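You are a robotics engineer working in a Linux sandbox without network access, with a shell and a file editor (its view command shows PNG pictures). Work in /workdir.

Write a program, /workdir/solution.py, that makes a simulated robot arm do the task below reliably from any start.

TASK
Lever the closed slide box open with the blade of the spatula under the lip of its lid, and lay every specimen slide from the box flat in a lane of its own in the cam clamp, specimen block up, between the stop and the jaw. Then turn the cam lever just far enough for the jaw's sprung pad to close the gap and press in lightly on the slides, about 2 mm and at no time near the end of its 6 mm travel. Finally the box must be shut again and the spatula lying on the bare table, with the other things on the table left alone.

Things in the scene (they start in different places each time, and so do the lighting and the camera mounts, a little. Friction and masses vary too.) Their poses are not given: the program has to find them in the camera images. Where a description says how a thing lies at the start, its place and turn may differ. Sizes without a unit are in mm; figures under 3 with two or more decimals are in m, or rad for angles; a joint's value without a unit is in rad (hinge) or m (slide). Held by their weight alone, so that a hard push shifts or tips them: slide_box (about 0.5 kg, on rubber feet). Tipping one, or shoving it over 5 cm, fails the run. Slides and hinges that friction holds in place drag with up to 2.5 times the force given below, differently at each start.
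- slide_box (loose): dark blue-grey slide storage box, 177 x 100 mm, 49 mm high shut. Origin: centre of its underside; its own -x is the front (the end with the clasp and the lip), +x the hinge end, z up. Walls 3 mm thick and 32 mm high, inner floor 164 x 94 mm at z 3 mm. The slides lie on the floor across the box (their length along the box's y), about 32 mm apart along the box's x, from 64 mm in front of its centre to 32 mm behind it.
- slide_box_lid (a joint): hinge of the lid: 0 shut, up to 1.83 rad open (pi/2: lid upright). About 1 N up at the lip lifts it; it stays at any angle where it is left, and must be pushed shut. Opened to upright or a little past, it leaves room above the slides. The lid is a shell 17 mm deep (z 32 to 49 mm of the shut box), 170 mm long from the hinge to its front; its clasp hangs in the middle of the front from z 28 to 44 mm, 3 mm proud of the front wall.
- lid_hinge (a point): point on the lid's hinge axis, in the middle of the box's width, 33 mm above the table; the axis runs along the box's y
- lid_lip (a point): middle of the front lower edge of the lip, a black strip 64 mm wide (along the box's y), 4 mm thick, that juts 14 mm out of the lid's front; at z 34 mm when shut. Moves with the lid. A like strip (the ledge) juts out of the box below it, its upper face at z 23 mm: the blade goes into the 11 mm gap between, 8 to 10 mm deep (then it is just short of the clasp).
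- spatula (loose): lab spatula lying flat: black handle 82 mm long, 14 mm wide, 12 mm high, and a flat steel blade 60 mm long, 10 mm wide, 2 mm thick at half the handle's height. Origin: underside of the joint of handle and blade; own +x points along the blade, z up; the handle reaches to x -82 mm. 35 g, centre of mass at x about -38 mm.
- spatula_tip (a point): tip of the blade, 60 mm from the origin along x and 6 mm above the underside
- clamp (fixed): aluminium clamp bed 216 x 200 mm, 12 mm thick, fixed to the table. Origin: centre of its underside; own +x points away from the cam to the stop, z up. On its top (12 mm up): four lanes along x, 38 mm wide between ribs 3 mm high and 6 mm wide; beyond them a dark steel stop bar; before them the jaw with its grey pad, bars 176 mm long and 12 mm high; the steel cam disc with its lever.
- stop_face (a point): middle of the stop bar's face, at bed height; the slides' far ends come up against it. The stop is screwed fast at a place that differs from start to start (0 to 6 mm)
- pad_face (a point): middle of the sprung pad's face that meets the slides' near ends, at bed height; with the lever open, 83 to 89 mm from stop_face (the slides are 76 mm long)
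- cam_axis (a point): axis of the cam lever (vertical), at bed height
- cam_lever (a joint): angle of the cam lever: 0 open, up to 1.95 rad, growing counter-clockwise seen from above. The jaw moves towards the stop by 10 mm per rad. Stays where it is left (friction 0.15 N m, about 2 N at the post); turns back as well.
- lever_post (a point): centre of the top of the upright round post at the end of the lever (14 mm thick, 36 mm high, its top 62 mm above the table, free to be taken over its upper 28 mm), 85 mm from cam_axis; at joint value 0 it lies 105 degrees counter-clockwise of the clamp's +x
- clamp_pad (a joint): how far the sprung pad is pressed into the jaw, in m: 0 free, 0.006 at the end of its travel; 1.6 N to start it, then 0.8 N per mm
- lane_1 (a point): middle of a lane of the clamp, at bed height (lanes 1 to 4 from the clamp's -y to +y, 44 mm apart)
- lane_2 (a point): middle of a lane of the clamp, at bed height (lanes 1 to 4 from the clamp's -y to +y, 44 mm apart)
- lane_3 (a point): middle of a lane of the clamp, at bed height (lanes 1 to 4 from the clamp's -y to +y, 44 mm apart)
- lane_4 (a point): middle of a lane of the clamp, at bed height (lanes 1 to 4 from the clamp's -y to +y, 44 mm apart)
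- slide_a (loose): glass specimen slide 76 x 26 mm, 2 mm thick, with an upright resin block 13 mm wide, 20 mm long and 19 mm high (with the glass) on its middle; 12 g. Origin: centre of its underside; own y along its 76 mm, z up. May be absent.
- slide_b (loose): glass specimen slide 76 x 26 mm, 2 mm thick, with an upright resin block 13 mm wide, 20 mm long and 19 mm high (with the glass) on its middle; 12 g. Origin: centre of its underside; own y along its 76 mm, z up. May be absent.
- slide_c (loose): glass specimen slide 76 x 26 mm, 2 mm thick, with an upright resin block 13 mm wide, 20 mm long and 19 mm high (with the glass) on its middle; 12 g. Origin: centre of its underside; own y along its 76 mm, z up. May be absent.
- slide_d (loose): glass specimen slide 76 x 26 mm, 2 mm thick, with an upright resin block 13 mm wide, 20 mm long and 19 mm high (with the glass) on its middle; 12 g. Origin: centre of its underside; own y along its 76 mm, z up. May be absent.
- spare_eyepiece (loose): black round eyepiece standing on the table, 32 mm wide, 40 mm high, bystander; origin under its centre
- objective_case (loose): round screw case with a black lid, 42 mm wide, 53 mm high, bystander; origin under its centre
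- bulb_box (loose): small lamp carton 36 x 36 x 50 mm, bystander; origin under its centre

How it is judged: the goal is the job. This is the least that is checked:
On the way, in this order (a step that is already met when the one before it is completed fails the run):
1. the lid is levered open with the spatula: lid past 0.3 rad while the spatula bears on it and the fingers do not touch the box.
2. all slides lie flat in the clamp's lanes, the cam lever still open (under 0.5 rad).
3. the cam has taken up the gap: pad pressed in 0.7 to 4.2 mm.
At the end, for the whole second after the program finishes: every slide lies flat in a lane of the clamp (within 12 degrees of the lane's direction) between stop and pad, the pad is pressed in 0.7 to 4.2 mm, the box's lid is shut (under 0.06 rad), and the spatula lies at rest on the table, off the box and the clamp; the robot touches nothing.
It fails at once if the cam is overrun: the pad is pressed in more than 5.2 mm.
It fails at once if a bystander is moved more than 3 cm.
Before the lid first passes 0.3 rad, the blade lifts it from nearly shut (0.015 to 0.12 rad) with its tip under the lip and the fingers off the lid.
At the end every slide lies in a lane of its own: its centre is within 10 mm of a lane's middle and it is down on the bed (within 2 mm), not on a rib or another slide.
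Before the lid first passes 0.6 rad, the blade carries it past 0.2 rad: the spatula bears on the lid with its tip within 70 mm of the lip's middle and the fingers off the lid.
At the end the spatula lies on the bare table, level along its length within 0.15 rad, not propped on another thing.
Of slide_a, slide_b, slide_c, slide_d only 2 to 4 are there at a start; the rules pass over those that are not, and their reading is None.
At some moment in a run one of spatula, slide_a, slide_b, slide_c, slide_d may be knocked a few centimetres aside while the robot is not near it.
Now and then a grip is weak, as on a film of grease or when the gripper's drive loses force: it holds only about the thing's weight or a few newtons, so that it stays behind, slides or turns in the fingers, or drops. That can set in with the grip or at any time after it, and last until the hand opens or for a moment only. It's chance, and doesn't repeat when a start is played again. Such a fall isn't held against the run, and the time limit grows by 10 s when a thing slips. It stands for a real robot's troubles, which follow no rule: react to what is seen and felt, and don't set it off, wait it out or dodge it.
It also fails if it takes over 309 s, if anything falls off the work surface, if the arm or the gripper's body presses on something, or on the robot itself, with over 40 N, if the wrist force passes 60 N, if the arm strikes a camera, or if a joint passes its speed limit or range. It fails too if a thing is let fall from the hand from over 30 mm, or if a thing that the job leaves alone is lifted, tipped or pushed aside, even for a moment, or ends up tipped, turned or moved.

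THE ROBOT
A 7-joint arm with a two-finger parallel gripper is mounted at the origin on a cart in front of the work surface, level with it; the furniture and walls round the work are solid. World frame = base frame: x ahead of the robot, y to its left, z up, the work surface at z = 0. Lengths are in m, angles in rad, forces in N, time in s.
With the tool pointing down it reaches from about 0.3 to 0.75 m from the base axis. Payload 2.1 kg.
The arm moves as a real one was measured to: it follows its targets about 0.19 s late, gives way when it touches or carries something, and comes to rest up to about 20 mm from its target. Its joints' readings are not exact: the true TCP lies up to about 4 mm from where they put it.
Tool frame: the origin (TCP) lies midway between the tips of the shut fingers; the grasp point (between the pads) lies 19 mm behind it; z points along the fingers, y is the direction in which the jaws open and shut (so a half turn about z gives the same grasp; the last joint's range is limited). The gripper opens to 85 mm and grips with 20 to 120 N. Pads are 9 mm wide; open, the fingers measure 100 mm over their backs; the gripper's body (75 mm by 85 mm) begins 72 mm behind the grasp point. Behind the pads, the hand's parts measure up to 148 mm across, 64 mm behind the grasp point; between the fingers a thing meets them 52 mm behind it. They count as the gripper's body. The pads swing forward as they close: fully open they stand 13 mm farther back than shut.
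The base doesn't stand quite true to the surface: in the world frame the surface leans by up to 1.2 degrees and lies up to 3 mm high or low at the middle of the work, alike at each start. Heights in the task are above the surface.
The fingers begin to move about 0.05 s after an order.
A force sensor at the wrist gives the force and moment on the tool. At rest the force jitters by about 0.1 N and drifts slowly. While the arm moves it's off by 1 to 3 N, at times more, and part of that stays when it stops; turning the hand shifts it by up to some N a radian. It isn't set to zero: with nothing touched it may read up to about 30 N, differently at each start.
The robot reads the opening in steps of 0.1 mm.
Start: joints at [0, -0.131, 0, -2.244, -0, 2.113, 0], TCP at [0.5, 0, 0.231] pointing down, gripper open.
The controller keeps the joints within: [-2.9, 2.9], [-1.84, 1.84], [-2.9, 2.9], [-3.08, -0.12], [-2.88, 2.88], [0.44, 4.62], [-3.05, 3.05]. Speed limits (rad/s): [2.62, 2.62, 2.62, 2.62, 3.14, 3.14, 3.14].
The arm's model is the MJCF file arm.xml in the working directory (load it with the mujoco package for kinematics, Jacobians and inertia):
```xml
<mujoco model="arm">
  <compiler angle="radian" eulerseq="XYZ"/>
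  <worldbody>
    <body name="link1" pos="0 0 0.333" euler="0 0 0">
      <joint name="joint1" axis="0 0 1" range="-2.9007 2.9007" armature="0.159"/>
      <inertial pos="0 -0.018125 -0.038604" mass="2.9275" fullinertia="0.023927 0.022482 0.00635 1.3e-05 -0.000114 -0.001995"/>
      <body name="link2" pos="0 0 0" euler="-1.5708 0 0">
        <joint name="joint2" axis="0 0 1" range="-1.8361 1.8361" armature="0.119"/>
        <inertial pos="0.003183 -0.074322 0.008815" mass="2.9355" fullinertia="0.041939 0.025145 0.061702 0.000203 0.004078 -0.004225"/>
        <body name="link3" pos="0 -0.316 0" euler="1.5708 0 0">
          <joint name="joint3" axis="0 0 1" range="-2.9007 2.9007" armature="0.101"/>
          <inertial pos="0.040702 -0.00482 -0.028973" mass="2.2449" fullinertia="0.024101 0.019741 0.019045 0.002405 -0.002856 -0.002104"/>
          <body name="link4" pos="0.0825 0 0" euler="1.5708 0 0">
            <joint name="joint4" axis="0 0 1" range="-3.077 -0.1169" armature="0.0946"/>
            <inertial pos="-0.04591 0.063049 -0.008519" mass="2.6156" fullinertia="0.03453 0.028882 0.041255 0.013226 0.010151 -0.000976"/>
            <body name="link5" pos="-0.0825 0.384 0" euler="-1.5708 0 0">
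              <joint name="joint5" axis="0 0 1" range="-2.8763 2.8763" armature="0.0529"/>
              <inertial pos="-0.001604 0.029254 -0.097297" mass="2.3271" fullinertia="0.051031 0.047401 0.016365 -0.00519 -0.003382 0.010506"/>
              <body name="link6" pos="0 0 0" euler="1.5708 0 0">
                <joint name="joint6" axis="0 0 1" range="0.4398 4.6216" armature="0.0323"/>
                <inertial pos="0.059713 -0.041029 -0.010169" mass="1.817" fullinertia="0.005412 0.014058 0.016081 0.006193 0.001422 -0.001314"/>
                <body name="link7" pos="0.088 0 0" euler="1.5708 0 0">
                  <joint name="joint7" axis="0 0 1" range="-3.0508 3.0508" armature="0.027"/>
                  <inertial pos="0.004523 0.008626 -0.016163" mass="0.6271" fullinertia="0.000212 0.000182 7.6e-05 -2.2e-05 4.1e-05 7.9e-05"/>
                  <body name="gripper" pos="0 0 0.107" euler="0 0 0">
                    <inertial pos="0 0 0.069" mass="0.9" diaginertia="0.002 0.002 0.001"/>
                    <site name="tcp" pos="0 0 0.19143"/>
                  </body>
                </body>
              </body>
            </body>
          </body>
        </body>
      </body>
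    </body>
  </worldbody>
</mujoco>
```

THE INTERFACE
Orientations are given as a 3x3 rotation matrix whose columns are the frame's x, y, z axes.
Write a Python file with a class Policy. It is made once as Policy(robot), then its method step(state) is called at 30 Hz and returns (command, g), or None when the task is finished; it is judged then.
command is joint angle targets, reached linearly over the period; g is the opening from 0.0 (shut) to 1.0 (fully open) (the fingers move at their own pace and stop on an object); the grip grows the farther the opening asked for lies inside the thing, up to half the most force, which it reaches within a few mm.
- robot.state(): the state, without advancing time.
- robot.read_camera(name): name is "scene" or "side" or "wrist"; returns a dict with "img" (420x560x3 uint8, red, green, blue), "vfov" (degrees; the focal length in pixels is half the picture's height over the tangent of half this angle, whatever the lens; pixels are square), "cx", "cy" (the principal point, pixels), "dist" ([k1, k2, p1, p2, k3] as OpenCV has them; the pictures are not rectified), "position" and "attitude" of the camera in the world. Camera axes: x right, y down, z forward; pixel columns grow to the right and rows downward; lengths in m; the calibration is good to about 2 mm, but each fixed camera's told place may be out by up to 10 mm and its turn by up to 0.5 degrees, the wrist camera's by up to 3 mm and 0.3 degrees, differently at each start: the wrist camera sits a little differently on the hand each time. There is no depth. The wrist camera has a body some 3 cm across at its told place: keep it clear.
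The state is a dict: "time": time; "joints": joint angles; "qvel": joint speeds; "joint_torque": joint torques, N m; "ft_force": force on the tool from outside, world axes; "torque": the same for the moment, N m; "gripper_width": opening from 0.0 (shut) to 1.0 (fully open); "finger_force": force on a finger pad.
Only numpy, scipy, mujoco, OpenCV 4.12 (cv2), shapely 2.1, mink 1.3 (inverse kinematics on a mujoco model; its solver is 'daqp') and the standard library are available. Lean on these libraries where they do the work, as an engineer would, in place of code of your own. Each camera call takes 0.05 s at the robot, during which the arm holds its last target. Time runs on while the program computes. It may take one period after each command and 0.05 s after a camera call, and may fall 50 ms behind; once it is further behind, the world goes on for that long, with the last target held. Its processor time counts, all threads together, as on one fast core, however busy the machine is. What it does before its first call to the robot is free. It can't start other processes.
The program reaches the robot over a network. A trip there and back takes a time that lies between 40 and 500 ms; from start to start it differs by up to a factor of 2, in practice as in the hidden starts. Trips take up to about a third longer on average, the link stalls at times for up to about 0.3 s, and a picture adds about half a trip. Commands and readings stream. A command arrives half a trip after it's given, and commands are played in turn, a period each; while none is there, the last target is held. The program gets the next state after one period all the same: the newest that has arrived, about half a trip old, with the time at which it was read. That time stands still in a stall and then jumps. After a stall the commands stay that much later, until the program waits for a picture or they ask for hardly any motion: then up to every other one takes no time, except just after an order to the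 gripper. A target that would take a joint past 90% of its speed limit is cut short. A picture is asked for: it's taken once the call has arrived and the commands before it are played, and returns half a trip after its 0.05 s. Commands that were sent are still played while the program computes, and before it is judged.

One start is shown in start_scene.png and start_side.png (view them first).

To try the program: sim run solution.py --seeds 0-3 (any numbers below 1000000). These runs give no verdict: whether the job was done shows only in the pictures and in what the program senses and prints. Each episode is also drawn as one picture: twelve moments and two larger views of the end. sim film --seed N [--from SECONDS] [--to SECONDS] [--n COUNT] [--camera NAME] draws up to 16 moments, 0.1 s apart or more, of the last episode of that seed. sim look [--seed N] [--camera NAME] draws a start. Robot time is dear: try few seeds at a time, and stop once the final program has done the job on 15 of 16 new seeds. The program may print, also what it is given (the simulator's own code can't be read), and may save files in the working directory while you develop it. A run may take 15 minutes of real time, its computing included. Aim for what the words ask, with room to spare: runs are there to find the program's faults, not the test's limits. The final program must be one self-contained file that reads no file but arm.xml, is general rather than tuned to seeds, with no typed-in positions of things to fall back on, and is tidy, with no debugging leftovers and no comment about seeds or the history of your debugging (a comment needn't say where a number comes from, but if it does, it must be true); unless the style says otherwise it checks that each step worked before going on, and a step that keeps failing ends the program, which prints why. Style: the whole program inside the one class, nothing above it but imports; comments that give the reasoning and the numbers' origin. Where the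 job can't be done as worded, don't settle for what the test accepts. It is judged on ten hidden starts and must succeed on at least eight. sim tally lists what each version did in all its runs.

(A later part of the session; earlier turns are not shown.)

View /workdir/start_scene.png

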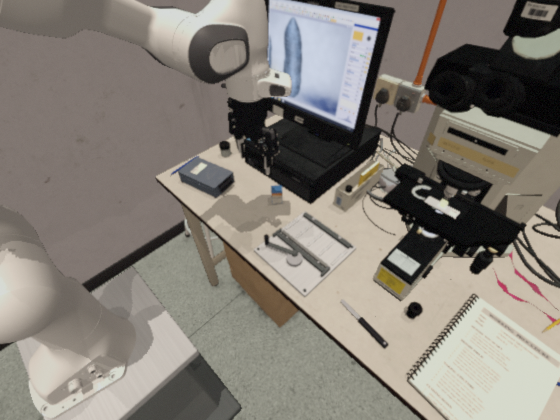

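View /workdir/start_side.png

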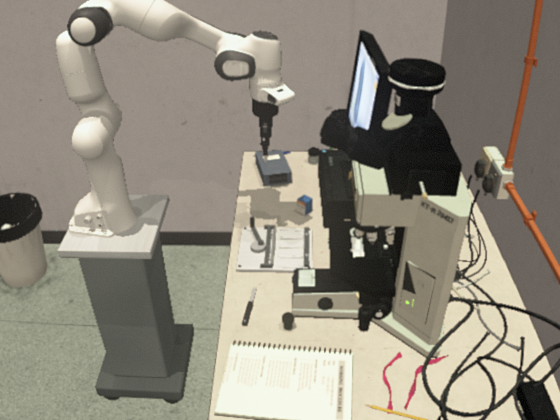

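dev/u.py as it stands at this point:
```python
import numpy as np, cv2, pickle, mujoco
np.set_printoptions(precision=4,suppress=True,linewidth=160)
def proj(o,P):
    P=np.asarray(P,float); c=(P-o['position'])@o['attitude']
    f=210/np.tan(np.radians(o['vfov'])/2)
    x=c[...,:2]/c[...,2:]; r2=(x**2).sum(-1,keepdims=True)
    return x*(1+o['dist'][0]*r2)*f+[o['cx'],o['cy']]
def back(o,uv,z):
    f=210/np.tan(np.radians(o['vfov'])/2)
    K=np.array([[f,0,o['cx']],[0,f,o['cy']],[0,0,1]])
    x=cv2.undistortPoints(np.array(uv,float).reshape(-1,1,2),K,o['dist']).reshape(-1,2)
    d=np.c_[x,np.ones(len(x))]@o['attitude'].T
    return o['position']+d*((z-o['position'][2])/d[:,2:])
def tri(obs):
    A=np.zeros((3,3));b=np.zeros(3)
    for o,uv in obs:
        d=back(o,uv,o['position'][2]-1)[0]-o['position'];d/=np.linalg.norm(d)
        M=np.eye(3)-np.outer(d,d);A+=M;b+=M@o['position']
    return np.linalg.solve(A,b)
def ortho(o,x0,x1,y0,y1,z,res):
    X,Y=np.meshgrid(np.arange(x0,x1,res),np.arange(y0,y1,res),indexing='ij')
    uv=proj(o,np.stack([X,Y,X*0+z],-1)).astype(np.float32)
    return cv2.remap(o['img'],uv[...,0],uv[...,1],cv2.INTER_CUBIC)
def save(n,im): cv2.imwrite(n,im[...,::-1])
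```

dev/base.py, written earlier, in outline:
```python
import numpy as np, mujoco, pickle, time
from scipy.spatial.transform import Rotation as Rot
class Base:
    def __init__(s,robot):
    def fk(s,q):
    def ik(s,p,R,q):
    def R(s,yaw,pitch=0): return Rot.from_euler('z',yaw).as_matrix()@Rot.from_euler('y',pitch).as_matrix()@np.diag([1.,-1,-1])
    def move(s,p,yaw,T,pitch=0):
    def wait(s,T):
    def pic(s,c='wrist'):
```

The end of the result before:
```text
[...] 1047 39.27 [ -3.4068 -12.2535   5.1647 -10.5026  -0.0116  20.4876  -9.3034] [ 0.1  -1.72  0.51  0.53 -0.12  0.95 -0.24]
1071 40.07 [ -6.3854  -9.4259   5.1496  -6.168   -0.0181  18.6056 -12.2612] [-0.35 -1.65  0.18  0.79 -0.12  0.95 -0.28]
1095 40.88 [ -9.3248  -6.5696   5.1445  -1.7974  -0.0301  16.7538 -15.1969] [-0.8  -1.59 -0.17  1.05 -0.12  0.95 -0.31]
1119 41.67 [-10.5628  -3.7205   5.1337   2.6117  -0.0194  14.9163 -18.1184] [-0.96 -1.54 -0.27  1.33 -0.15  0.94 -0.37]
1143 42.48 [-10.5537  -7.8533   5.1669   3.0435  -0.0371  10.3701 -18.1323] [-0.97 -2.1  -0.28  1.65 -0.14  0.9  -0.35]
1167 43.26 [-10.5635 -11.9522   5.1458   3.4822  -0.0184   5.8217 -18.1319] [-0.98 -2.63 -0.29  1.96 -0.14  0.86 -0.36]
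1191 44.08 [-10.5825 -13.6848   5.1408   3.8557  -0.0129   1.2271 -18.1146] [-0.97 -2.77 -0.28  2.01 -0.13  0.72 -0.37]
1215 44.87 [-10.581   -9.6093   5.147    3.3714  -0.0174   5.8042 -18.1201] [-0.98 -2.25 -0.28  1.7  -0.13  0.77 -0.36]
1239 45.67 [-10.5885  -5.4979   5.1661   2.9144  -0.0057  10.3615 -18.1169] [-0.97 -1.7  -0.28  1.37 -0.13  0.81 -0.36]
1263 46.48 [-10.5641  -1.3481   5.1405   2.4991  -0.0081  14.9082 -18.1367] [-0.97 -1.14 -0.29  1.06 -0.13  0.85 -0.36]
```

```bash
cd /workdir; cat > dev/a3.py <<'E'
import sys;sys.path.insert(0,'dev')
from u import *; from base import *
from scipy.optimize import least_squares
b=Base(None)
log,pics=pickle.load(open(sys.argv[1],'rb'))
t=np.array([l[0]['time'] for l in log]);Q=np.array([l[0]['joints'] for l in log]);V=np.array([l[0]['qvel'] for l in log]);T=np.array([l[0]['joint_torque'] for l in log]);C=np.array([l[1] for l in log])
G=[];Js=[];Ms=[]
for q,v in zip(Q,V):
    b.d.qpos[:]=q;b.d.qvel[:]=0;mujoco.mj_forward(b.m,b.d);G.append(b.d.qfrc_bias.copy());J=np.zeros((6,7));mujoco.mj_jacSite(b.m,b.d,J[:3],J[3:],0);Js.append(J)
G=np.array(G);Js=np.array(Js)
# smooth clock: piecewise offset between pictures
n=np.arange(len(t)); off=t-n/30
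seg=np.cumsum(np.r_[0,np.diff(t)>.15]); tc=np.zeros(len(t))
for k in np.unique(seg): tc[seg==k]=n[seg==k]/30+np.median(off[seg==k])
print([round(o['st']['time'],2) for o in pics], np.diff(t)[np.diff(t)>.1])
for off_tcp in [0,-.19143]:
  for dl in [.1,.14,.18,.2,.22,.25,.3]:
    Cd=np.stack([np.interp(t-dl,tc,C[:,j]) for j in range(7)],1);E=Cd-Q
    Jx=Js.copy()
    for i in range(len(t)):
        r=b.fk(Q[i])[1][:,2]*off_tcp; Jx[i,:3]+=np.cross(Js[i,3:].T,r).T
    cols=[]
    for X in (E,-V):
        for j in range(7): c=np.zeros_like(X);c[:,j]=X[:,j];cols.append(c)
        for sl in (slice(0,3),slice(3,6)): cols.append(np.einsum('nij,nik,nk->nj',Jx[:,sl],Jx[:,sl],X))
    for j in range(7): c=np.zeros_like(X);c[:,j]=1;cols.append(c)
    A=np.stack([c.ravel() for c in cols],1);y=(T-G).ravel()
    x=np.linalg.lstsq(A,y,rcond=None)[0]
    print(off_tcp,dl,(A@x-y).reshape(-1,7).std(0).round(2),x[:9].round(1),x[9:18].round(1),x[18:].round(2))
E
python dev/a3.py data/p1.pkl
```

```text
[0.17, 3.62, 6.29, 8.75, 11.42, 14.05, 16.71, 19.33, 22.42, 25.35, 28.32, 29.57, 30.8, 32.21] [0.2    0.275  0.3083 0.2833 0.2833 0.2834 0.3583 0.1    0.275  0.3834 0.2334 0.275  0.2    0.225  0.3    0.2583 0.275  0.1833 0.275  0.475  0.1833 0.1333 0.1167]
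0 0.1 [0.34 0.39 0.28 0.41 0.1  0.26 0.19] [ 32.3  26.   29.8  23.9 138.7  15.6   5.2  86.8   4.3] [ 7.8  6.2 13.5  6.1 -0.8  3.2  1.3 12.9  1. ] [-0.16 -1.04 -0.05  0.75 -0.05  0.26 -0.12]
0 0.14 [0.29 0.39 0.28 0.38 0.09 0.22 0.16] [ 44.8  30.9  29.5  28.2 114.7  17.8   8.  105.6   5.3] [ 9.5  7.2 14.4  7.2 -1.4  3.5  1.8 13.7  1.1] [-0.1  -0.94 -0.05  0.63 -0.04  0.2  -0.09]
0 0.18 [0.23 0.4  0.28 0.35 0.08 0.17 0.12] [ 60.3  36.6  29.1  32.   88.3  19.5  11.5 126.4   6.5] [10.8  8.  14.6  7.9 -1.9  3.5  2.3 13.6  1.2] [-0.02 -0.83 -0.05  0.5  -0.03  0.14 -0.04]
0 0.2 [0.23 0.42 0.29 0.34 0.08 0.15 0.09] [ 67.9  39.6  29.1  33.5  80.3  20.2  13.2 136.3   7. ] [10.9  8.3 14.3  8.  -2.2  3.3  2.4 12.8  1.2] [ 0.02 -0.78 -0.05  0.44 -0.03  0.11 -0.02]
0 0.22 [0.24 0.44 0.31 0.34 0.07 0.14 0.07] [ 73.8  42.4  29.   34.8  74.8  20.6  14.4 143.6   7.5] [10.5  8.4 14.2  7.9 -2.5  3.1  2.3 11.3  1.1] [ 0.05 -0.73 -0.05  0.39 -0.03  0.09 -0.01]
0 0.25 [0.31 0.48 0.34 0.35 0.07 0.12 0.05] [ 78.6  46.   29.1  36.   84.1  21.1  15.3 147.7   8. ] [ 9.   8.2 13.9  7.4 -2.9  2.7  2.   7.7  1. ] [ 0.07 -0.7  -0.05  0.36 -0.02  0.08  0.01]
0 0.3 [0.44 0.55 0.39 0.37 0.07 0.12 0.07] [ 76.   47.4  28.3  37.  124.8  20.9  14.4 134.    8.8] [ 5.   6.4 14.2  5.7 -3.6  1.6  1.2 -0.3  0.7] [ 0.04 -0.73 -0.06  0.41 -0.02  0.09  0.  ]
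-0.19143 0.1 [0.35 0.39 0.27 0.4  0.07 0.26 0.18] [ 29.7  21.7  29.1  24.4 237.4  16.    4.1  98.7   6. ] [ 7.2  5.5 13.2  6.1 -3.7  3.   1.  15.4  1.5] [-0.18 -1.1  -0.05  0.86 -0.06  0.34 -0.12]
-0.19143 0.14 [0.29 0.39 0.26 0.37 0.06 0.21 0.15] [ 41.8  25.3  27.3  28.5 180.5  17.9   6.2 122.5   8.2] [ 8.8  6.3 13.5  7.3 -4.1  3.1  1.4 16.9  1.9] [-0.12 -1.   -0.05  0.75 -0.04  0.28 -0.08]
-0.19143 0.18 [0.23 0.4  0.26 0.34 0.04 0.17 0.1 ] [ 57.4  29.1  24.9  32.2 105.8  19.2   8.5 151.   10.8] [10.1  7.  12.8  7.9 -4.3  2.9  1.7 17.5  2.1] [-0.04 -0.88 -0.05  0.62 -0.03  0.22 -0.04]
-0.19143 0.2 [0.21 0.42 0.27 0.33 0.03 0.15 0.08] [ 65.4  31.   23.7  33.6  65.1  19.5   9.4 165.9  12.2] [10.4  7.3 12.1  8.  -4.2  2.7  1.7 17.1  2.2] [-0.01 -0.81 -0.05  0.55 -0.02  0.19 -0.02]
-0.19143 0.22 [0.22 0.44 0.28 0.33 0.02 0.13 0.05] [ 72.   32.9  22.7  34.7  28.   19.6   9.9 178.3  13.5] [10.1  7.4 11.4  7.8 -4.   2.4  1.6 15.8  2.2] [ 0.02 -0.76 -0.05  0.5  -0.01  0.17 -0.  ]
-0.19143 0.25 [0.28 0.48 0.31 0.34 0.02 0.12 0.03] [ 78.1  35.5  21.8  35.8 -13.1  19.6   9.9 188.4  14.9] [ 8.7  7.3 10.7  7.3 -3.4  1.9  1.3 11.9  2. ] [ 0.05 -0.7  -0.05  0.45 -0.01  0.14  0.01]
-0.19143 0.3 [0.41 0.56 0.37 0.36 0.03 0.12 0.06] [ 77.1  37.5  21.4  36.9 -35.6  19.2   8.9 174.5  15.5] [ 4.9  6.1 11.4  5.6 -2.   0.9  0.7  1.9  1.3] [ 0.02 -0.72 -0.07  0.47 -0.    0.15  0.  ]
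```

```bash
cd /workdir; cat > dev/a4.py <<'E'
import sys;sys.path.insert(0,'dev')
from u import *; from base import *
from scipy.signal import savgol_filter
b=Base(None)
log,pics=pickle.load(open(sys.argv[1],'rb'))
t=np.array([l[0]['time'] for l in log]);Q=np.array([l[0]['joints'] for l in log]);V=np.array([l[0]['qvel'] for l in log]);T=np.array([l[0]['joint_torque'] for l in log]);C=np.array([l[1] for l in log])
tt=np.arange(0,t[-1],1/60);Vi=np.stack([np.interp(tt,t,V[:,j]) for j in range(7)],1)
Ai=savgol_filter(Vi,9,2,deriv=1,delta=1/60,axis=0);A=np.stack([np.interp(t,tt,Ai[:,j]) for j in range(7)],1)
G=[];Js=[];G0=[]
for q,v,a in zip(Q,V,A):
    b.d.qpos[:]=q;b.d.qvel[:]=0;mujoco.mj_forward(b.m,b.d);G0.append(b.d.qfrc_bias.copy())
    J=np.zeros((6,7));mujoco.mj_jacBody(b.m,b.d,J[:3],J[3:],b.m.body('gripper').id);Js.append(J)
    b.d.qvel[:]=v;b.d.qacc[:]=a;mujoco.mj_inverse(b.m,b.d);G.append(b.d.qfrc_inverse.copy())
G=np.array(G);Js=np.array(Js);G0=np.array(G0);F=T-G
ed=[-2,-.4,-.2,-.1,-.03,-.005,.005,.03,.1,.2,.4,2]
for j in range(7):
    print(j+1,' '.join('%6.2f(%.2f)'%(np.median(F[m,j]),F[m,j].std()) if (m:=(V[:,j]>a)&(V[:,j]<c)).sum()>3 else ' '*12 for a,c in zip(ed,ed[1:])))
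Kq=np.diag([40,30,50,25,35,25,10.]);Kx=np.diag([400]*3+[15]*3)
for i in range(20,len(t)):
    if np.abs(C[i]-C[i-15]).max()<1e-6 and (i+1==len(t) or np.abs(C[i+1]-C[i]).max()>1e-6):
        K=Kq+Js[i].T@Kx@Js[i]; print(i,(K@(C[i]-Q[i])).round(2),((T-G0)[i-3:i+1].mean(0)-K@(C[i]-Q[i])).round(2),G0[i].round(1))
E
python dev/a4.py data/p1.pkl
```

```text
1  -0.96(0.17)  -0.74(0.17)  -0.74(0.14)  -0.63(0.10)  -1.00(0.20)  -0.39(0.48)   1.00(0.07)   1.12(0.11)   1.05(0.08)   1.20(0.07)   1.23(0.34)
2  -2.91(0.24)  -2.90(0.20)  -2.79(0.17)  -2.75(0.17)  -2.73(0.08)  -1.28(0.50)  -0.81(0.08)  -0.72(0.11)  -0.68(0.14)  -0.62(0.09)             
3                                                      -0.49(0.23)  -0.01(0.36)   0.58(0.28)                                                    
4                0.53(0.02)   0.53(0.10)   0.53(0.11)   0.52(0.16)   1.11(0.56)   2.45(0.18)   2.43(0.18)   2.50(0.03)   2.55(0.03)             
5                                                                   -0.14(0.11)                                                                 
6  -0.27(0.01)  -0.28(0.02)  -0.29(0.02)  -0.26(0.02)  -0.26(0.02)   0.89(0.45)   0.93(0.02)   0.93(0.02)   0.93(0.01)   0.93(0.02)   0.92(0.01)
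7  -0.38(0.04)  -0.37(0.02)  -0.37(0.02)  -0.37(0.02)  -0.37(0.01)  -0.35(0.24)   0.37(0.01)   0.36(0.02)   0.36(0.02)   0.36(0.02)   0.37(0.02)
95 [ 0.23 -0.66  0.22  0.95 -0.12  0.4  -0.38] [ 0.03 -0.18  0.03 -0.07  0.   -0.01  0.  ] [  0.  -26.4  -0.1  23.1   0.7   2.4  -0. ]
167 [-0.41 -1.33 -0.23  1.86 -0.15  0.95 -0.38] [-0.   -0.15 -0.   -0.1   0.01 -0.02  0.02] [  0.  -30.6   0.   21.6   0.6   2.4  -0. ]
233 [ 0.11 -0.98  0.15  2.19 -0.16  0.83 -0.34] [-0.   -0.11 -0.   -0.13 -0.02 -0.02  0.02] [  0.  -34.4   0.2  19.9   0.5   2.4  -0. ]
305 [ 0.05 -1.66 -0.37  1.1   0.13 -0.26  0.36] [ 0.07 -0.17  0.08 -0.1   0.   -0.03  0.02] [  0.  -28.4  -0.1  22.6   0.7   2.4   0. ]
377 [ 0.22 -0.8  -0.25  2.57  0.13 -0.25  0.36] [ 0.12 -0.15  0.12 -0.09  0.01 -0.02  0.01] [  0.  -31.7   0.   22.8   0.7   2.5  -0. ]
449 [-0.52 -1.39 -0.47  1.13  0.11  0.96  0.21] [ 0.12 -0.11  0.1  -0.12 -0.01 -0.01  0.02] [  0.  -34.1   0.2  20.2   0.5   2.4  -0. ]
521 [-0.08 -2.59  0.15  0.59 -0.17  0.95 -0.38] [ 0.09 -0.09  0.07 -0.14 -0.01 -0.02  0.02] [  0.  -32.5   0.2  19.1   0.5   2.4  -0. ]
602 [-0.07 -1.81  0.69  2.27 -0.16 -0.26 -0.38] [-0.   -0.17 -0.   -0.09  0.01 -0.02  0.  ] [  0.  -23.   -0.2  22.4   0.7   2.4  -0. ]
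683 [-0.23 -0.87  0.56  2.57 -0.13 -0.25 -0.38] [-0.09 -0.16 -0.09 -0.07  0.   -0.01  0.01] [  0.  -31.7   0.   22.7   0.7   2.4   0. ]
854 [-0.86 -1.18  0.08  1.06 -0.13  0.96 -0.38] [-0.12 -0.09 -0.11 -0.13 -0.02 -0.01  0.01] [  0.  -35.5   0.2  19.3   0.5   2.4  -0. ]
878 [-0.51 -1.11  0.35  1.43 -0.14  0.97 -0.36] [-0.13 -0.1  -0.11 -0.13 -0.   -0.01  0.02] [  0.  -35.5   0.2  19.3   0.5   2.4  -0. ]
902 [-0.16 -1.04  0.61  1.79 -0.14  0.97 -0.33] [-0.12 -0.1  -0.11 -0.12 -0.02 -0.02  0.01] [  0.  -35.5   0.2  19.3   0.5   2.4  -0. ]
926 [ 0.01 -0.97  0.63  2.16 -0.13  0.97 -0.29] [-0.12 -0.1  -0.1  -0.12  0.01 -0.01  0.03] [  0.  -35.5   0.2  19.3   0.5   2.4  -0. ]
950 [-0.34 -1.03  0.37  1.78 -0.12  0.95 -0.32] [-0.11 -0.09 -0.11 -0.11 -0.01 -0.01  0.01] [  0.  -35.5   0.2  19.3   0.5   2.4  -0. ]
974 [-0.68 -1.09  0.11  1.4  -0.12  0.93 -0.34] [-0.12 -0.1  -0.11 -0.12 -0.01 -0.02  0.01] [  0.  -35.5   0.2  19.3   0.5   2.4  -0. ]
998 [-0.88 -1.14 -0.03  1.02 -0.13  0.91 -0.37] [-0.1  -0.07 -0.11 -0.14 -0.03 -0.02  0.01] [  0.  -35.5   0.2  19.3   0.5   2.4  -0. ]
1022 [-0.41 -1.19  0.32  0.73 -0.13  0.9  -0.35] [-0.11 -0.09 -0.11 -0.12 -0.01 -0.02  0.  ] [  0.  -35.5   0.2  19.3   0.5   2.4  -0. ]
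1046 [ 0.04 -1.37  0.66  0.63 -0.14  0.94 -0.32] [-0.13 -0.1  -0.11 -0.11  0.01 -0.02  0.01] [  0.  -35.5   0.2  19.3   0.5   2.4  -0. ]
1070 [ 0.23 -1.62  0.63  0.64 -0.12  0.97 -0.26] [-0.13 -0.1  -0.1  -0.14 -0.01 -0.01  0.01] [  0.  -35.4   0.2  19.3   0.5   2.4  -0. ]
1094 [-0.23 -1.56  0.28  0.91 -0.12  0.96 -0.29] [-0.13 -0.09 -0.1  -0.13 -0.01 -0.01 -0.  ] [  0.  -35.4   0.2  19.3   0.5   2.4  -0. ]
1118 [-0.69 -1.5  -0.06  1.18 -0.11  0.96 -0.32] [-0.11 -0.09 -0.11 -0.14 -0.01 -0.02  0.01] [  0.  -35.4   0.2  19.3   0.5   2.4  -0. ]
1142 [-0.86 -1.45 -0.18  1.46 -0.13  0.96 -0.37] [-0.12 -0.09 -0.1  -0.13 -0.02 -0.01  0.01] [  0.  -35.4   0.2  19.3   0.5   2.4  -0. ]
1166 [-0.86 -2.   -0.19  1.77 -0.13  0.92 -0.37] [-0.1  -0.1  -0.09 -0.1  -0.01 -0.02  0.01] [  0.  -35.4   0.2  19.3   0.5   2.4  -0. ]
1190 [-0.85 -2.56 -0.18  2.09 -0.13  0.87 -0.37] [-0.12 -0.09 -0.11 -0.13 -0.   -0.01  0.01] [  0.  -35.4   0.2  19.3   0.5   2.4  -0. ]
1214 [-0.86 -2.71 -0.19  2.14 -0.13  0.74 -0.37] [-0.11 -0.07 -0.1  -0.13 -0.   -0.01  0.01] [  0.  -35.4   0.2  19.3   0.5   2.4  -0. ]
1238 [-0.86 -2.16 -0.18  1.82 -0.13  0.78 -0.37] [-0.1  -0.09 -0.1  -0.13 -0.   -0.02  0.  ] [  0.  -35.4   0.2  19.3   0.5   2.4  -0. ]
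1262 [-0.86 -1.6  -0.18  1.5  -0.13  0.83 -0.37] [-0.12 -0.09 -0.09 -0.12 -0.   -0.02  0.02] [  0.  -35.4   0.2  19.3   0.5   2.4  -0. ]
1286 [-0.87 -1.05 -0.19  1.19 -0.13  0.87 -0.37] [-0.1  -0.09 -0.11 -0.13 -0.   -0.01  0.01] [  0.  -35.4   0.2  19.3   0.5   2.4  -0. ]
```

```bash
cd /workdir; cat > dev/a5.py <<'E'
import sys;sys.path.insert(0,'dev')
from u import *; from base import *
b=Base(None)
log,pics=pickle.load(open('data/p1.pkl','rb'))
rows=[]
for k,z,w in [(7,-.013,.0425),(11,-.003,None),(13,0,0)]:
    o=pics[k];p,R=b.fk(o['st']['joints']); w=o['st']['gripper_width']*.0425; print(o['st']['gripper_width'])
    S=6;x0,y0=110,230
    im=cv2.resize(o['img'][y0:y0+100,x0:x0+270],None,fx=S,fy=S,interpolation=cv2.INTER_CUBIC)
    im=(255*(im/255.)**.7).astype(np.uint8)
    for sg in (-1,1):
        P=np.array([[-.0045,sg*w,z-.038],[-.0045,sg*w,z],[.0045,sg*w,z],[.0045,sg*w,z-.038]])@R.T+p
        uv=(proj(o,P)-[x0,y0]+.5)*S-.5
        cv2.polylines(im,[uv.round().astype(np.int32)],True,(255,0,0))
    rows.append(im)
save('m.png',np.vstack(rows))
S=3
save('m2.png',cv2.resize(pics[3]['img'][:340,40:460],None,fx=4,fy=4,interpolation=cv2.INTER_CUBIC))
E
python dev/a5.py
```

View /workdir/m.png

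View /workdir/m2.png

```text
1.0000819672131147
0.49918032786885247
0.0
```

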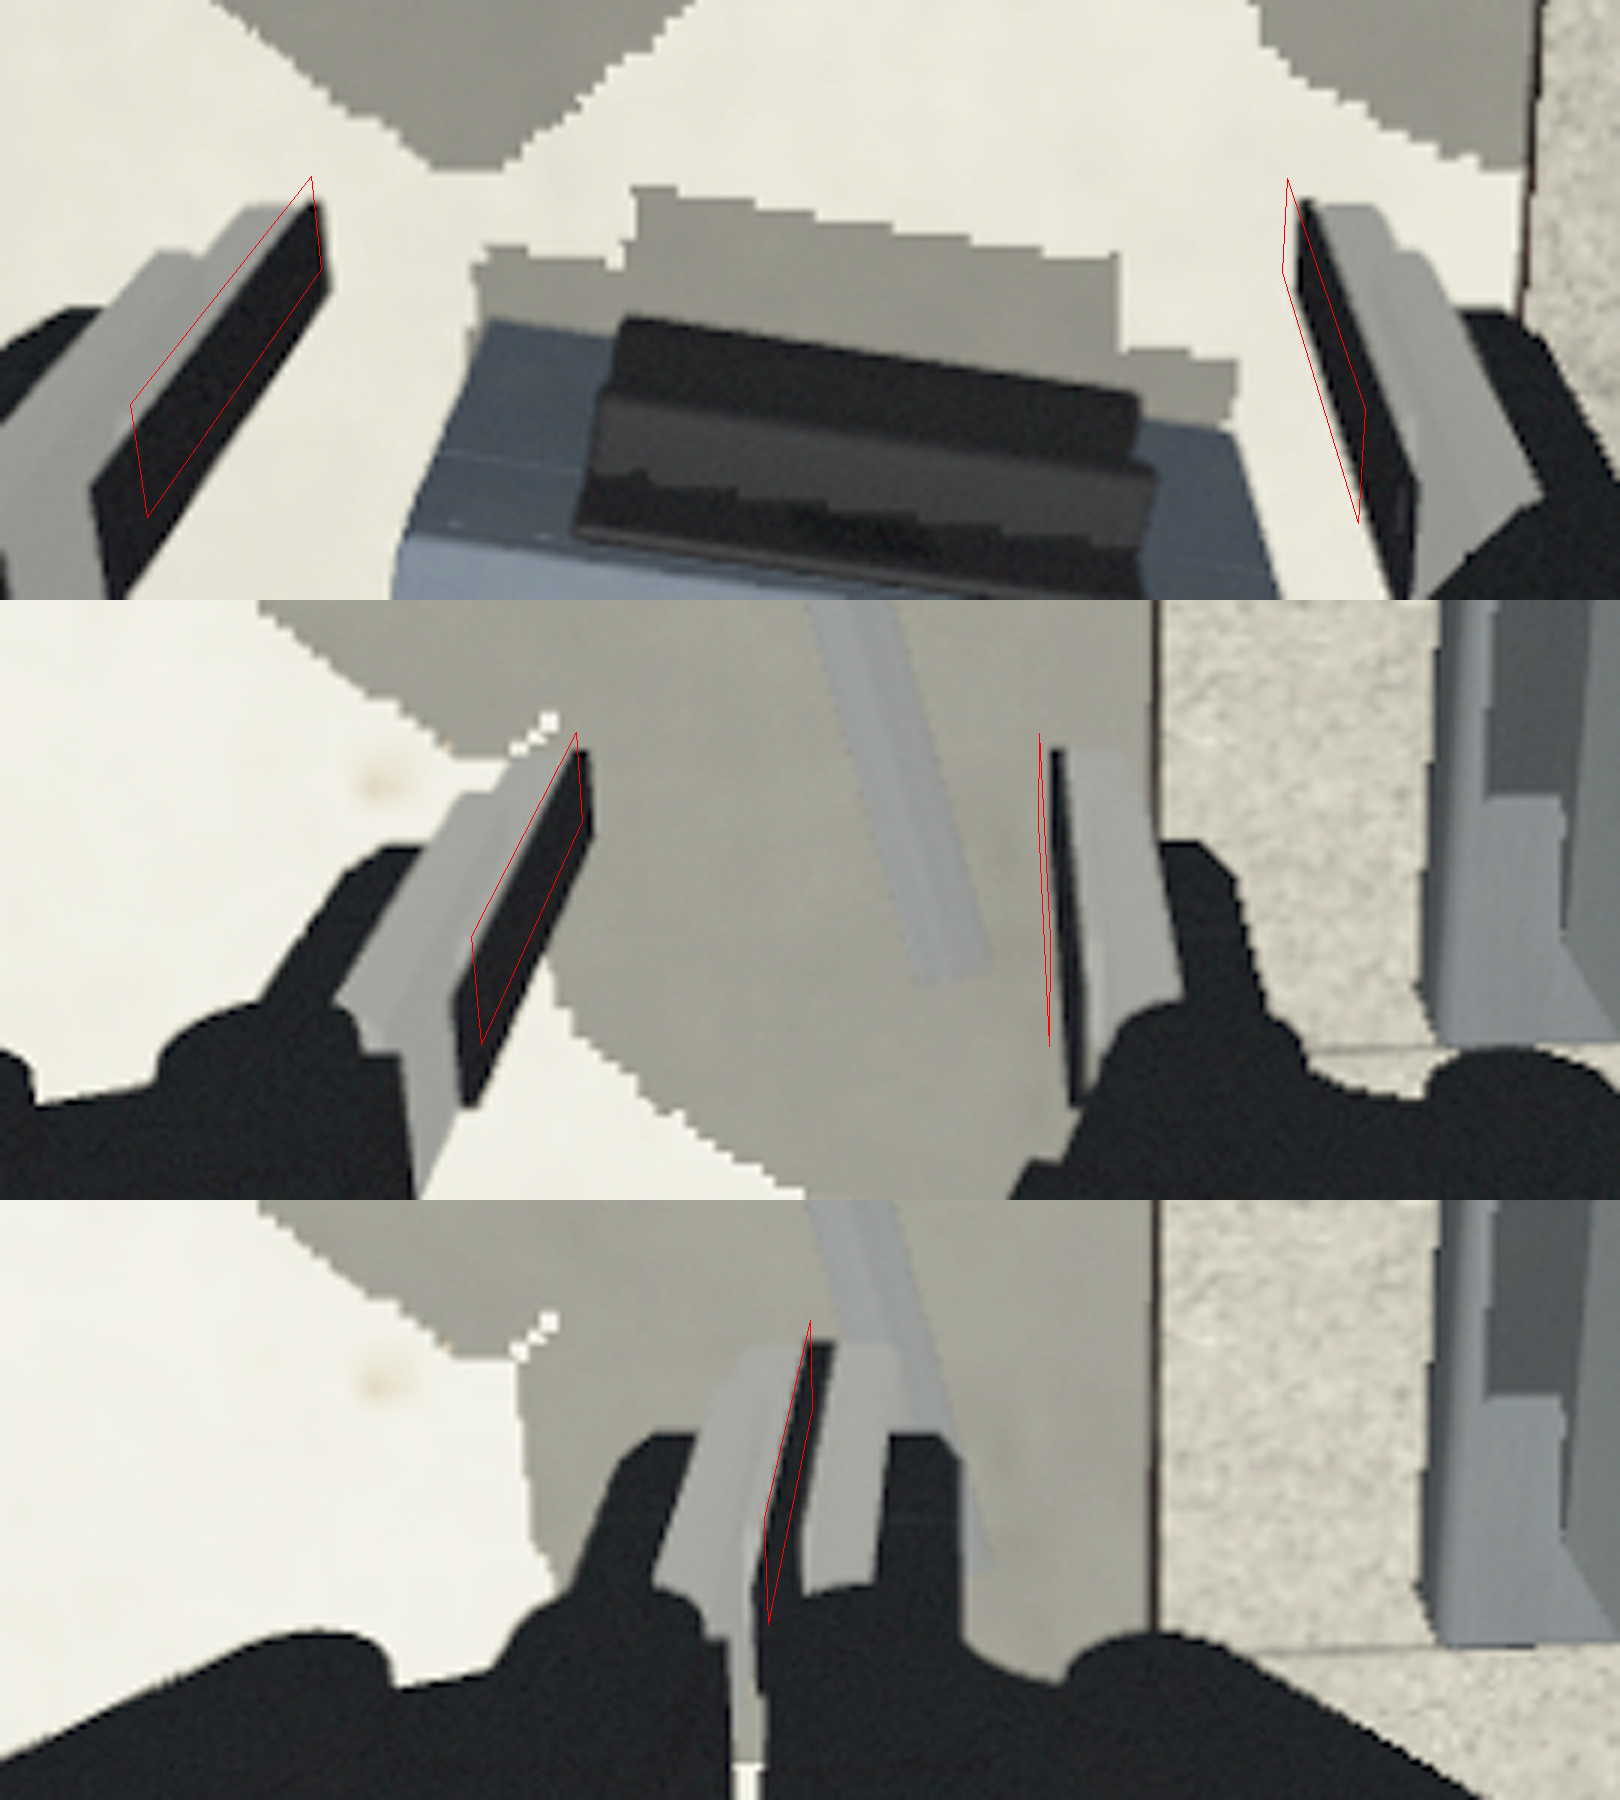

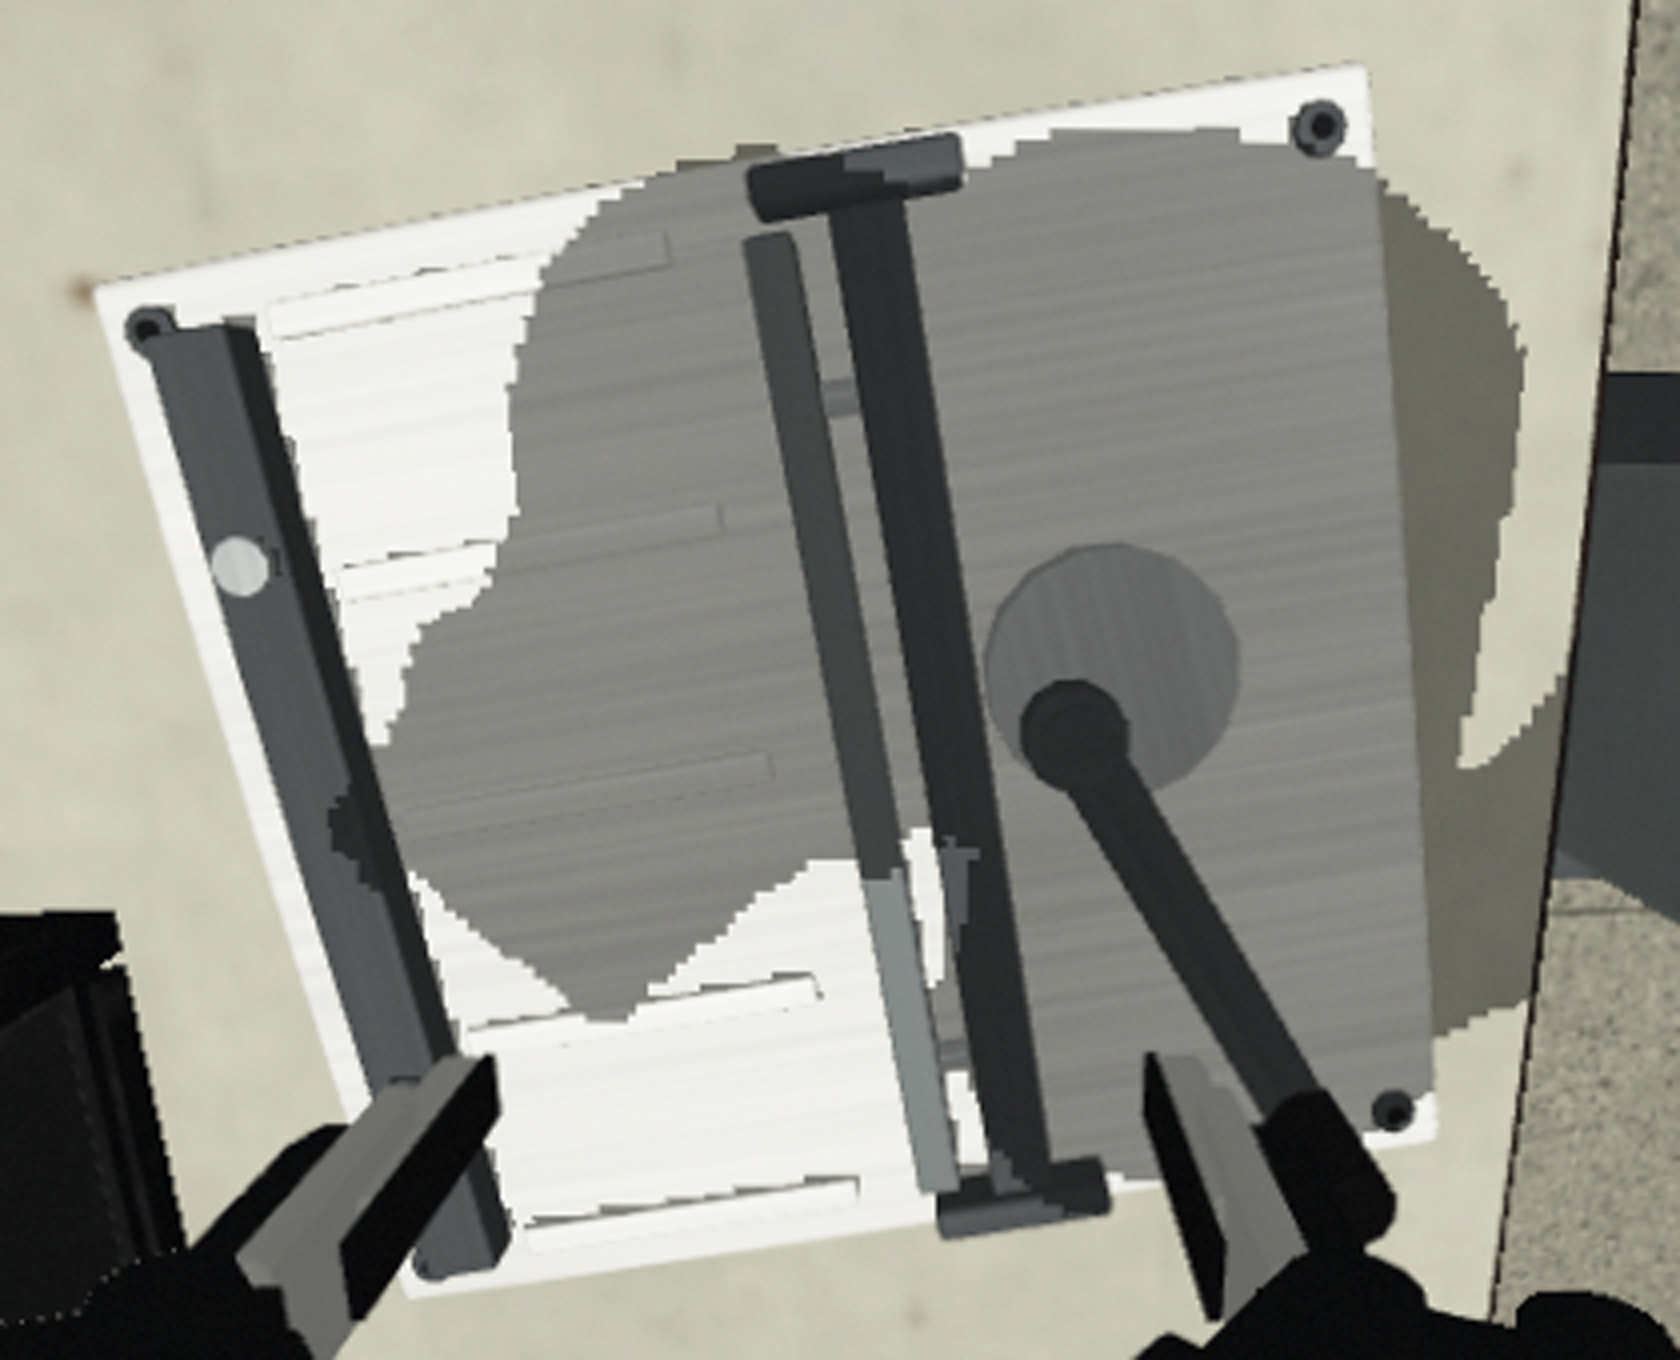

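```bash
cd /workdir; cat > dev/ctl.py <<'E'
import cv2
import mink
import mujoco
import numpy as np
from scipy.optimize import least_squares
from scipy.spatial.transform import Rotation


class Policy:
    DT = 1 / 30
    KQ = np.diag([40., 30, 50, 25, 35, 25, 10])
    DQ = np.diag([4., 6, 5, 5, 3, 2, 1])
    KX = np.diag([400.] * 3 + [15.] * 3)
    DX = np.diag([37.] * 3 + [2.] * 3)
    FRICTION = np.array([.95, 1., .58, .97, .5, .61, .38])
    SAG = 3.2

    def __init__(self, robot):
        self.robot = robot
        self.model = mujoco.MjModel.from_xml_path("arm.xml")
        self.data = mujoco.MjData(self.model)
        self.config = mink.Configuration(self.model)
        self.reach = mink.FrameTask("tcp", "site", position_cost=1., orientation_cost=.3)
        self.elbow = mink.PostureTask(self.model, cost=[0, 0, .05, 0, 0, 0, 0])
        self.elbow.set_target(np.zeros(7))
        self.level = np.array([-self.FRICTION, 0 * self.FRICTION, self.FRICTION])
        self.side = np.zeros(7, int)
        self.trim = np.zeros(7)
        self.speed = np.zeros(7)
        self.opening = 1.
        self.lag = .3
        self.script = None

    def step(self, state):
        self.state = state
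        if self.script is None:
            self.q_ref = np.array(state["joints"])
            self.ref = np.r_[self.hand()[:3, 3], 0., 0.]
            self.script = self.job()
        try:
            next(self.script)
        except StopIteration:
            return None
        return self.command, self.opening

    @staticmethod
    def frame(p, yaw=0., pitch=0., roll=0.):
        T = np.eye(4)
        T[:3, :3] = Rotation.from_euler("ZYX", [yaw, pitch, roll]).as_matrix()
        T[:3, 3] = p
        return T

    def hand(self, q=None):
        self.data.qpos[:] = self.state["joints"] if q is None else q
        mujoco.mj_kinematics(self.model, self.data)
        T = np.eye(4)
        T[:3, :3], T[:3, 3] = self.data.site_xmat[0].reshape(3, 3), self.data.site_xpos[0]
        return T

    def drive(self, ref):
        self.ref = np.array(ref, float)
        self.reach.set_target(mink.SE3.from_matrix(self.frame(ref[:3], ref[3], ref[4], np.pi)))
        self.config.update(self.q_ref)
        for _ in range(2):
            self.config.integrate_inplace(mink.solve_ik(self.config, [self.reach, self.elbow], 1., "daqp", 1e-9), 1.)
        speed = (self.config.q - self.q_ref) / self.DT
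        self.q_ref = self.config.q
        self.side = np.where(np.abs(speed) > 1e-3, np.sign(speed), self.side).astype(int)
        self.data.qpos[:] = self.q_ref
        mujoco.mj_forward(self.model, self.data)
        J, inertial = np.zeros((6, 7)), np.zeros(7)
        mujoco.mj_jacBody(self.model, self.data, J[:3], J[3:], self.model.body("gripper").id)
        mujoco.mj_mulM(self.model, self.data, inertial, (speed - self.speed) / self.DT)
        self.speed = speed
        self.stiffness = self.KQ + J.T @ self.KX @ J
        self.sag = J[2] * self.SAG
        torque = (self.sag + self.level[self.side + 1, range(7)] + self.trim + inertial
                  + (self.DQ + J.T @ self.DX @ J) @ speed)
        self.command = self.q_ref + np.linalg.solve(self.stiffness, torque)

    def hold(self, seconds):
        for _ in range(round(seconds / self.DT)):
            self.drive(self.ref)
            yield

    def rest(self):
        start = self.state["time"]
        while self.state["time"] < start + 1.5:
            yield from self.hold(self.DT)
            if self.state["time"] > start + self.lag and np.abs(self.state["qvel"]).max() < .005:
                return

    def follow(self, path, seconds):
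        self.trim[:] = 0
        n = max(round(seconds / self.DT), 4)
        for u in np.arange(1, n + 1) / n:
            self.drive(path(u ** 3 * (10 - 15 * u + 6 * u * u)))
            yield

    def move(self, p, yaw=None, pitch=0., speed=.25):
        a = self.ref
        b = np.r_[p, a[3] if yaw is None else yaw, pitch]
        d, turn = np.linalg.norm(b[:3] - a[:3]), np.abs(b[3:] - a[3:]).max()
        yield from self.follow(lambda u: a + (b - a) * u, max(d / speed, 2.2 * d ** .5, turn / 1., turn ** .5, .3))

    def settle(self, tol=.0006, tries=4):
        for k in range(tries + 1):
            yield from self.rest()
            q = self.state["joints"]
            miss = self.q_ref - q
            A, B = self.hand(), self.hand(self.q_ref)
            off = np.linalg.norm(A[:3, 3] - B[:3, 3]), Rotation.from_matrix(A[:3, :3].T @ B[:3, :3]).magnitude()
            self.note(k, off)
            extra = (self.stiffness @ (self.command - q) - self.sag - self.level[self.side + 1, range(7)]) * (self.side != 0)
            self.level[self.side + 1, range(7)] += .5 * np.clip(extra, -.2, .2)
            if k == tries or (off[0] < tol and off[1] < 8 * tol):
                return
            side = np.where(np.abs(miss) > .0004, np.sign(miss), 0).astype(int)
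            self.trim = (extra - .5 * np.clip(extra, -.2, .2)) * (side == self.side)
            self.side = side
E
cat > dev/p2_tail.py <<'E'
    def note(self,k,off): print('  t%.2f'%self.state['time'],k,'%.2f mm %.2f mrad'%(off[0]*1e3,off[1]*1e3),self.side,(self.stiffness@(self.command-self.state['joints'])-self.sag).round(2),((self.q_ref-self.state['joints'])*1e3).round(1))
    def pic(s,c='wrist'):
        o=s.robot.read_camera(c); o['st']=s.robot.state(); o['name']=c; s.pics.append(o); return o
    def job(s):
        import pickle
        np.set_printoptions(precision=3,suppress=True,linewidth=200)
        s.pics=[];s.log=[]
        for _ in s.job2():
            s.log.append((s.state,s.command.copy(),s.opening,s.ref.copy())); yield
        print(s.level)
        import glob
        pickle.dump((s.log,s.pics),open('data/p2_%d.pkl'%len(glob.glob('data/p2_*')),'wb'))
    def job2(s):
        h=np.pi/2
        s.pic(); s.pic('scene'); s.pic('side')
        for p,yaw,pt in [((.5,.3,.2),0,0),((.48,.25,.1),h,0),((.48,.38,.12),h,0),((.52,-.02,.1),h,0),((.45,-.04,.1),h-.3,0),((.56,-.06,.09),0,.2),((.5,-.15,.1),-h,0),((.46,-.36,.18),-h,0),((.44,-.40,.06),-h,0),((.44,-.38,.1),-h,0),((.48,.1,.12),-h,0),((.48,.14,.07),-h,0),((.482,.14,.068),-h,0),((.48,.27,.14),-h,0)]:
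            yield from s.move(p,yaw,pt); yield from s.settle(); s.pic()
E
cat dev/ctl.py dev/p2_tail.py > dev/p2.py
cat > dev/fake.py <<'E'
import sys,importlib.util,numpy as np,mujoco
sp=importlib.util.spec_from_file_location('m',sys.argv[1]);M=importlib.util.module_from_spec(sp);sp.loader.exec_module(M)
m=mujoco.MjModel.from_xml_path('arm.xml');m.opt.gravity[:]=0;m.opt.timestep=1/600;m.opt.integrator=3
m.dof_frictionloss[:]=M.Policy.FRICTION*np.array([1.15,.9,1.1,1.1,.8,.9,1.1]);m.dof_solimp[:,:2]=.9999;m.dof_solref[:,0]=.004
d=mujoco.MjData(m);d.qpos[:]=[0,-0.131,0,-2.244,0,2.113,0]
class R:
    def state(s): return dict(time=d.time,joints=d.qpos.copy(),qvel=d.qvel.copy())
    def read_camera(s,n): return {}
r=R();P=M.Policy(r);cs=[d.qpos.copy()]*7;J=np.zeros((6,7))
import pickle;pickle.dump=lambda *a:0
import builtins;op=open;M.open=lambda *a:None
import time;t0=0;n=0
while True:
    t=time.time();o=P.step(r.state());t0+=time.time()-t;n+=1
    if o is None:break
    cs.append(o[0].copy())
    for k in range(20):
        c=cs[-7]+(cs[-6]-cs[-7])*(k+1)/20
        mujoco.mj_step1(m,d);mujoco.mj_jacBody(m,d,J[:3],J[3:],m.body('gripper').id)
        d.qfrc_applied[:]=(P.KQ+J.T@P.KX@J)@(c-d.qpos)-(P.DQ+J.T@P.DX@J)@d.qvel-J[2]*3.0
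        mujoco.mj_step2(m,d)
print(t0/n)
E
python dev/fake.py dev/p2.py
```

```text
  t1.50 0 1.24 mm 1.79 mrad [ 1  1  0  1  0 -1  1] [ 1.06  0.72  0.1   0.76  0.01 -0.56  0.4 ] [ 0.5 -4.9  0.2 -6.1 -0.   3.   1.2]
  t2.10 1 1.08 mm 2.15 mrad [ 1 -1  0 -1  0  1  1] [ 1.07 -0.72  0.02 -1.2   0.01  0.53  0.42] [-0.   1.1  0.2 -0.6 -0.  -0.3  0.9]
  t2.50 2 0.33 mm 0.55 mrad [ 0  1  0 -1  0  0  1] [ 0.02  1.    0.03 -1.18  0.   -0.02  0.42] [-0.   1.3  0.2  1.3 -0.  -0.6  0.3]
  t4.37 0 0.49 mm 3.02 mrad [-1  1  0 -1  0  1 -1] [-1.13  0.99 -0.13 -1.13  0.03  0.52 -0.32] [-1.   0.3  0.2  0.6 -0.  -1.4  2. ]
  t5.47 0 1.22 mm 1.53 mrad [ 1  1  0  1  0 -1  1] [ 0.89  0.75 -0.    0.63 -0.01 -0.54  0.39] [-1.8 -4.4  1.3 -6.1 -0.   2.9 -1.4]
  t6.07 1 0.50 mm 1.47 mrad [-1 -1  1 -1  0  1 -1] [-1.08 -0.74  0.65 -1.18 -0.01  0.53 -0.38] [-1.2  1.3  1.1  0.7 -0.   0.1 -1.4]
  t7.97 0 1.09 mm 0.57 mrad [-1  1  1  1  0  1 -1] [-1.25  0.91  0.37  0.93 -0.01  0.53 -0.39] [-0.4  1.8 -1.3  2.7 -0.  -1.4 -1.8]
  t8.33 1 0.54 mm 1.16 mrad [ 0  1 -1  1  0 -1 -1] [-0.    1.   -0.66  1.02 -0.01 -0.57 -0.42] [ 0.6  1.7 -1.   1.9 -0.  -0.5 -1.5]
  t9.23 0 3.23 mm 6.98 mrad [-1 -1 -1 -1  0  1  1] [-0.57 -0.19 -0.16 -0.83 -0.08  0.51  0.29] [ 3.8 11.1  0.4  9.  -0.  -1.2 -2. ]
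  t9.90 1 0.38 mm 1.07 mrad [ 1  1  1  1  0 -1 -1] [ 1.04  0.91  0.59  1.01 -0.01 -0.56 -0.42] [ 0.3  0.2  0.3  0.7 -0.  -0.3 -0.5]
  t11.47 0 0.86 mm 4.20 mrad [-1  1  1  1  1 -1  1] [-0.97  0.81  0.56  0.81  0.32 -0.52  0.3 ] [ 0.8 -2.7 -0.5 -3.9 -3.5  2.3 -0.3]
  t11.90 1 0.72 mm 1.32 mrad [ 1 -1 -1 -1 -1  1  0] [ 1.1  -0.8  -0.48 -1.16 -0.42  0.54  0.  ] [ 0.8 -1.8 -0.5 -2.6  1.7  1.2 -0.3]
  t12.37 2 0.16 mm 0.14 mrad [ 1 -1 -1 -1  1  1  0] [ 1.08 -0.8  -0.53 -1.16  0.4   0.54 -0.  ] [ 0.3  0.1 -0.5  0.1  0.  -0.  -0.3]
  t14.23 0 0.13 mm 0.79 mrad [-1 -1 -1 -1 -1  1  1] [-1.02 -0.79 -0.54 -1.13 -0.41  0.52  0.32] [ 0.  -0.2 -0.1 -0.   1.1 -0.3 -0.6]
  t15.60 0 0.71 mm 1.17 mrad [-1  1 -1  1 -1 -1 -1] [-0.98  0.79 -0.5   0.76 -0.37 -0.54 -0.4 ] [ 0.3 -2.  -0.2 -2.8  1.3  1.1 -0.1]
  t16.07 1 0.18 mm 0.34 mrad [ 0 -1  0 -1  1  1  0] [ 0.04 -0.8   0.02 -1.17  0.4   0.53 -0.01] [ 0.3 -0.5 -0.2 -0.8 -0.   0.4 -0.1]
  t17.20 0 2.15 mm 3.14 mrad [-1  1  0  1  1  1 -1] [-0.84  0.5   0.1   0.72  0.39  0.36 -0.41] [ 1.  -4.7 -0.2 -3.1 -0.2 -4.7  0.4]
  t17.80 1 0.28 mm 0.75 mrad [ 1 -1  0 -1  0 -1  0] [ 1.07 -0.71 -0.02 -1.19 -0.01 -0.57  0.01] [ 0.2  0.6 -0.2  0.3 -0.2 -0.4  0.4]
  t18.67 0 3.51 mm 4.50 mrad [ 1 -1  0 -1  0 -1  1] [ 0.66 -0.08 -0.31 -1.05  0.03 -0.38  0.4 ] [-2.   8.7  0.   6.1 -0.2  4.9  2. ]
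  t19.23 1 1.92 mm 1.68 mrad [-1  1  0  1  0  1  1] [-1.06  0.96 -0.11  1.02  0.    0.53  0.42] [-0.7  4.7  0.   5.1 -0.2  0.9  0.5]
  t19.80 2 0.16 mm 0.19 mrad [-1  1  0  1  0  1  1] [-1.07  1.   -0.01  1.   -0.01  0.53  0.42] [-0.1  0.2  0.  -0.1 -0.2  0.2 -0.1]
  t22.07 0 0.60 mm 1.96 mrad [ 1  1  0  1  0 -1  1] [ 1.09  0.93  0.09  0.93 -0.01 -0.56  0.41] [ 0.9  0.   0.   0.7 -0.2 -2.7  0.8]
  t22.97 0 2.93 mm 0.69 mrad [1 1 0 1 0 1 1] [ 0.63  0.33 -0.21  0.88 -0.    0.39  0.38] [-3.6 -8.2  1.  -4.5 -0.2 -4.4 -2.5]
  t23.57 1 0.71 mm 0.98 mrad [-1 -1  1 -1  0 -1 -1] [-1.03 -0.73  0.64 -1.19 -0.01 -0.57 -0.42] [-0.7 -1.7  1.  -1.3 -0.2 -1.3 -0.1]
  t23.90 2 0.38 mm 0.20 mrad [-1 -1  1 -1  0 -1  0] [-1.06 -0.83  0.66 -1.17 -0.01 -0.58 -0.  ] [-0.7 -1.1  0.6 -0.5 -0.2 -0.6 -0.1]
  t24.53 0 0.68 mm 1.13 mrad [-1  1  1  1  0  1 -1] [-1.08  0.89  0.63  0.97 -0.01  0.52 -0.42] [-0.5  1.5  0.3  0.9 -0.2  1.7 -0.1]
  t24.87 1 0.48 mm 0.25 mrad [-1  1  0  1  0  1  0] [-1.1   0.99  0.01  0.99 -0.01  0.54 -0.  ] [-0.4  1.5  0.3  0.9 -0.2  0.7 -0.1]
  t26.03 0 0.77 mm 1.46 mrad [ 1  1  0  1  0 -1  1] [ 0.86  0.82  0.06  0.74 -0.01 -0.51  0.38] [-1.4 -2.9  1.4 -4.4 -0.2  2.9 -0.4]
  t26.57 1 0.12 mm 0.58 mrad [-1 -1  1 -1  0  1 -1] [-1.09 -0.81  0.64 -1.15 -0.01  0.53 -0.42] [-0.2 -0.5  0.2 -0.4 -0.2  0.5 -0.1]
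[[-1.083 -0.784 -0.515 -1.155 -0.402 -0.535 -0.416]
 [ 0.     0.     0.     0.     0.     0.     0.   ]
 [ 0.896  0.872  0.638  0.863  0.398  0.524  0.389]]
0.002279995676867645
```

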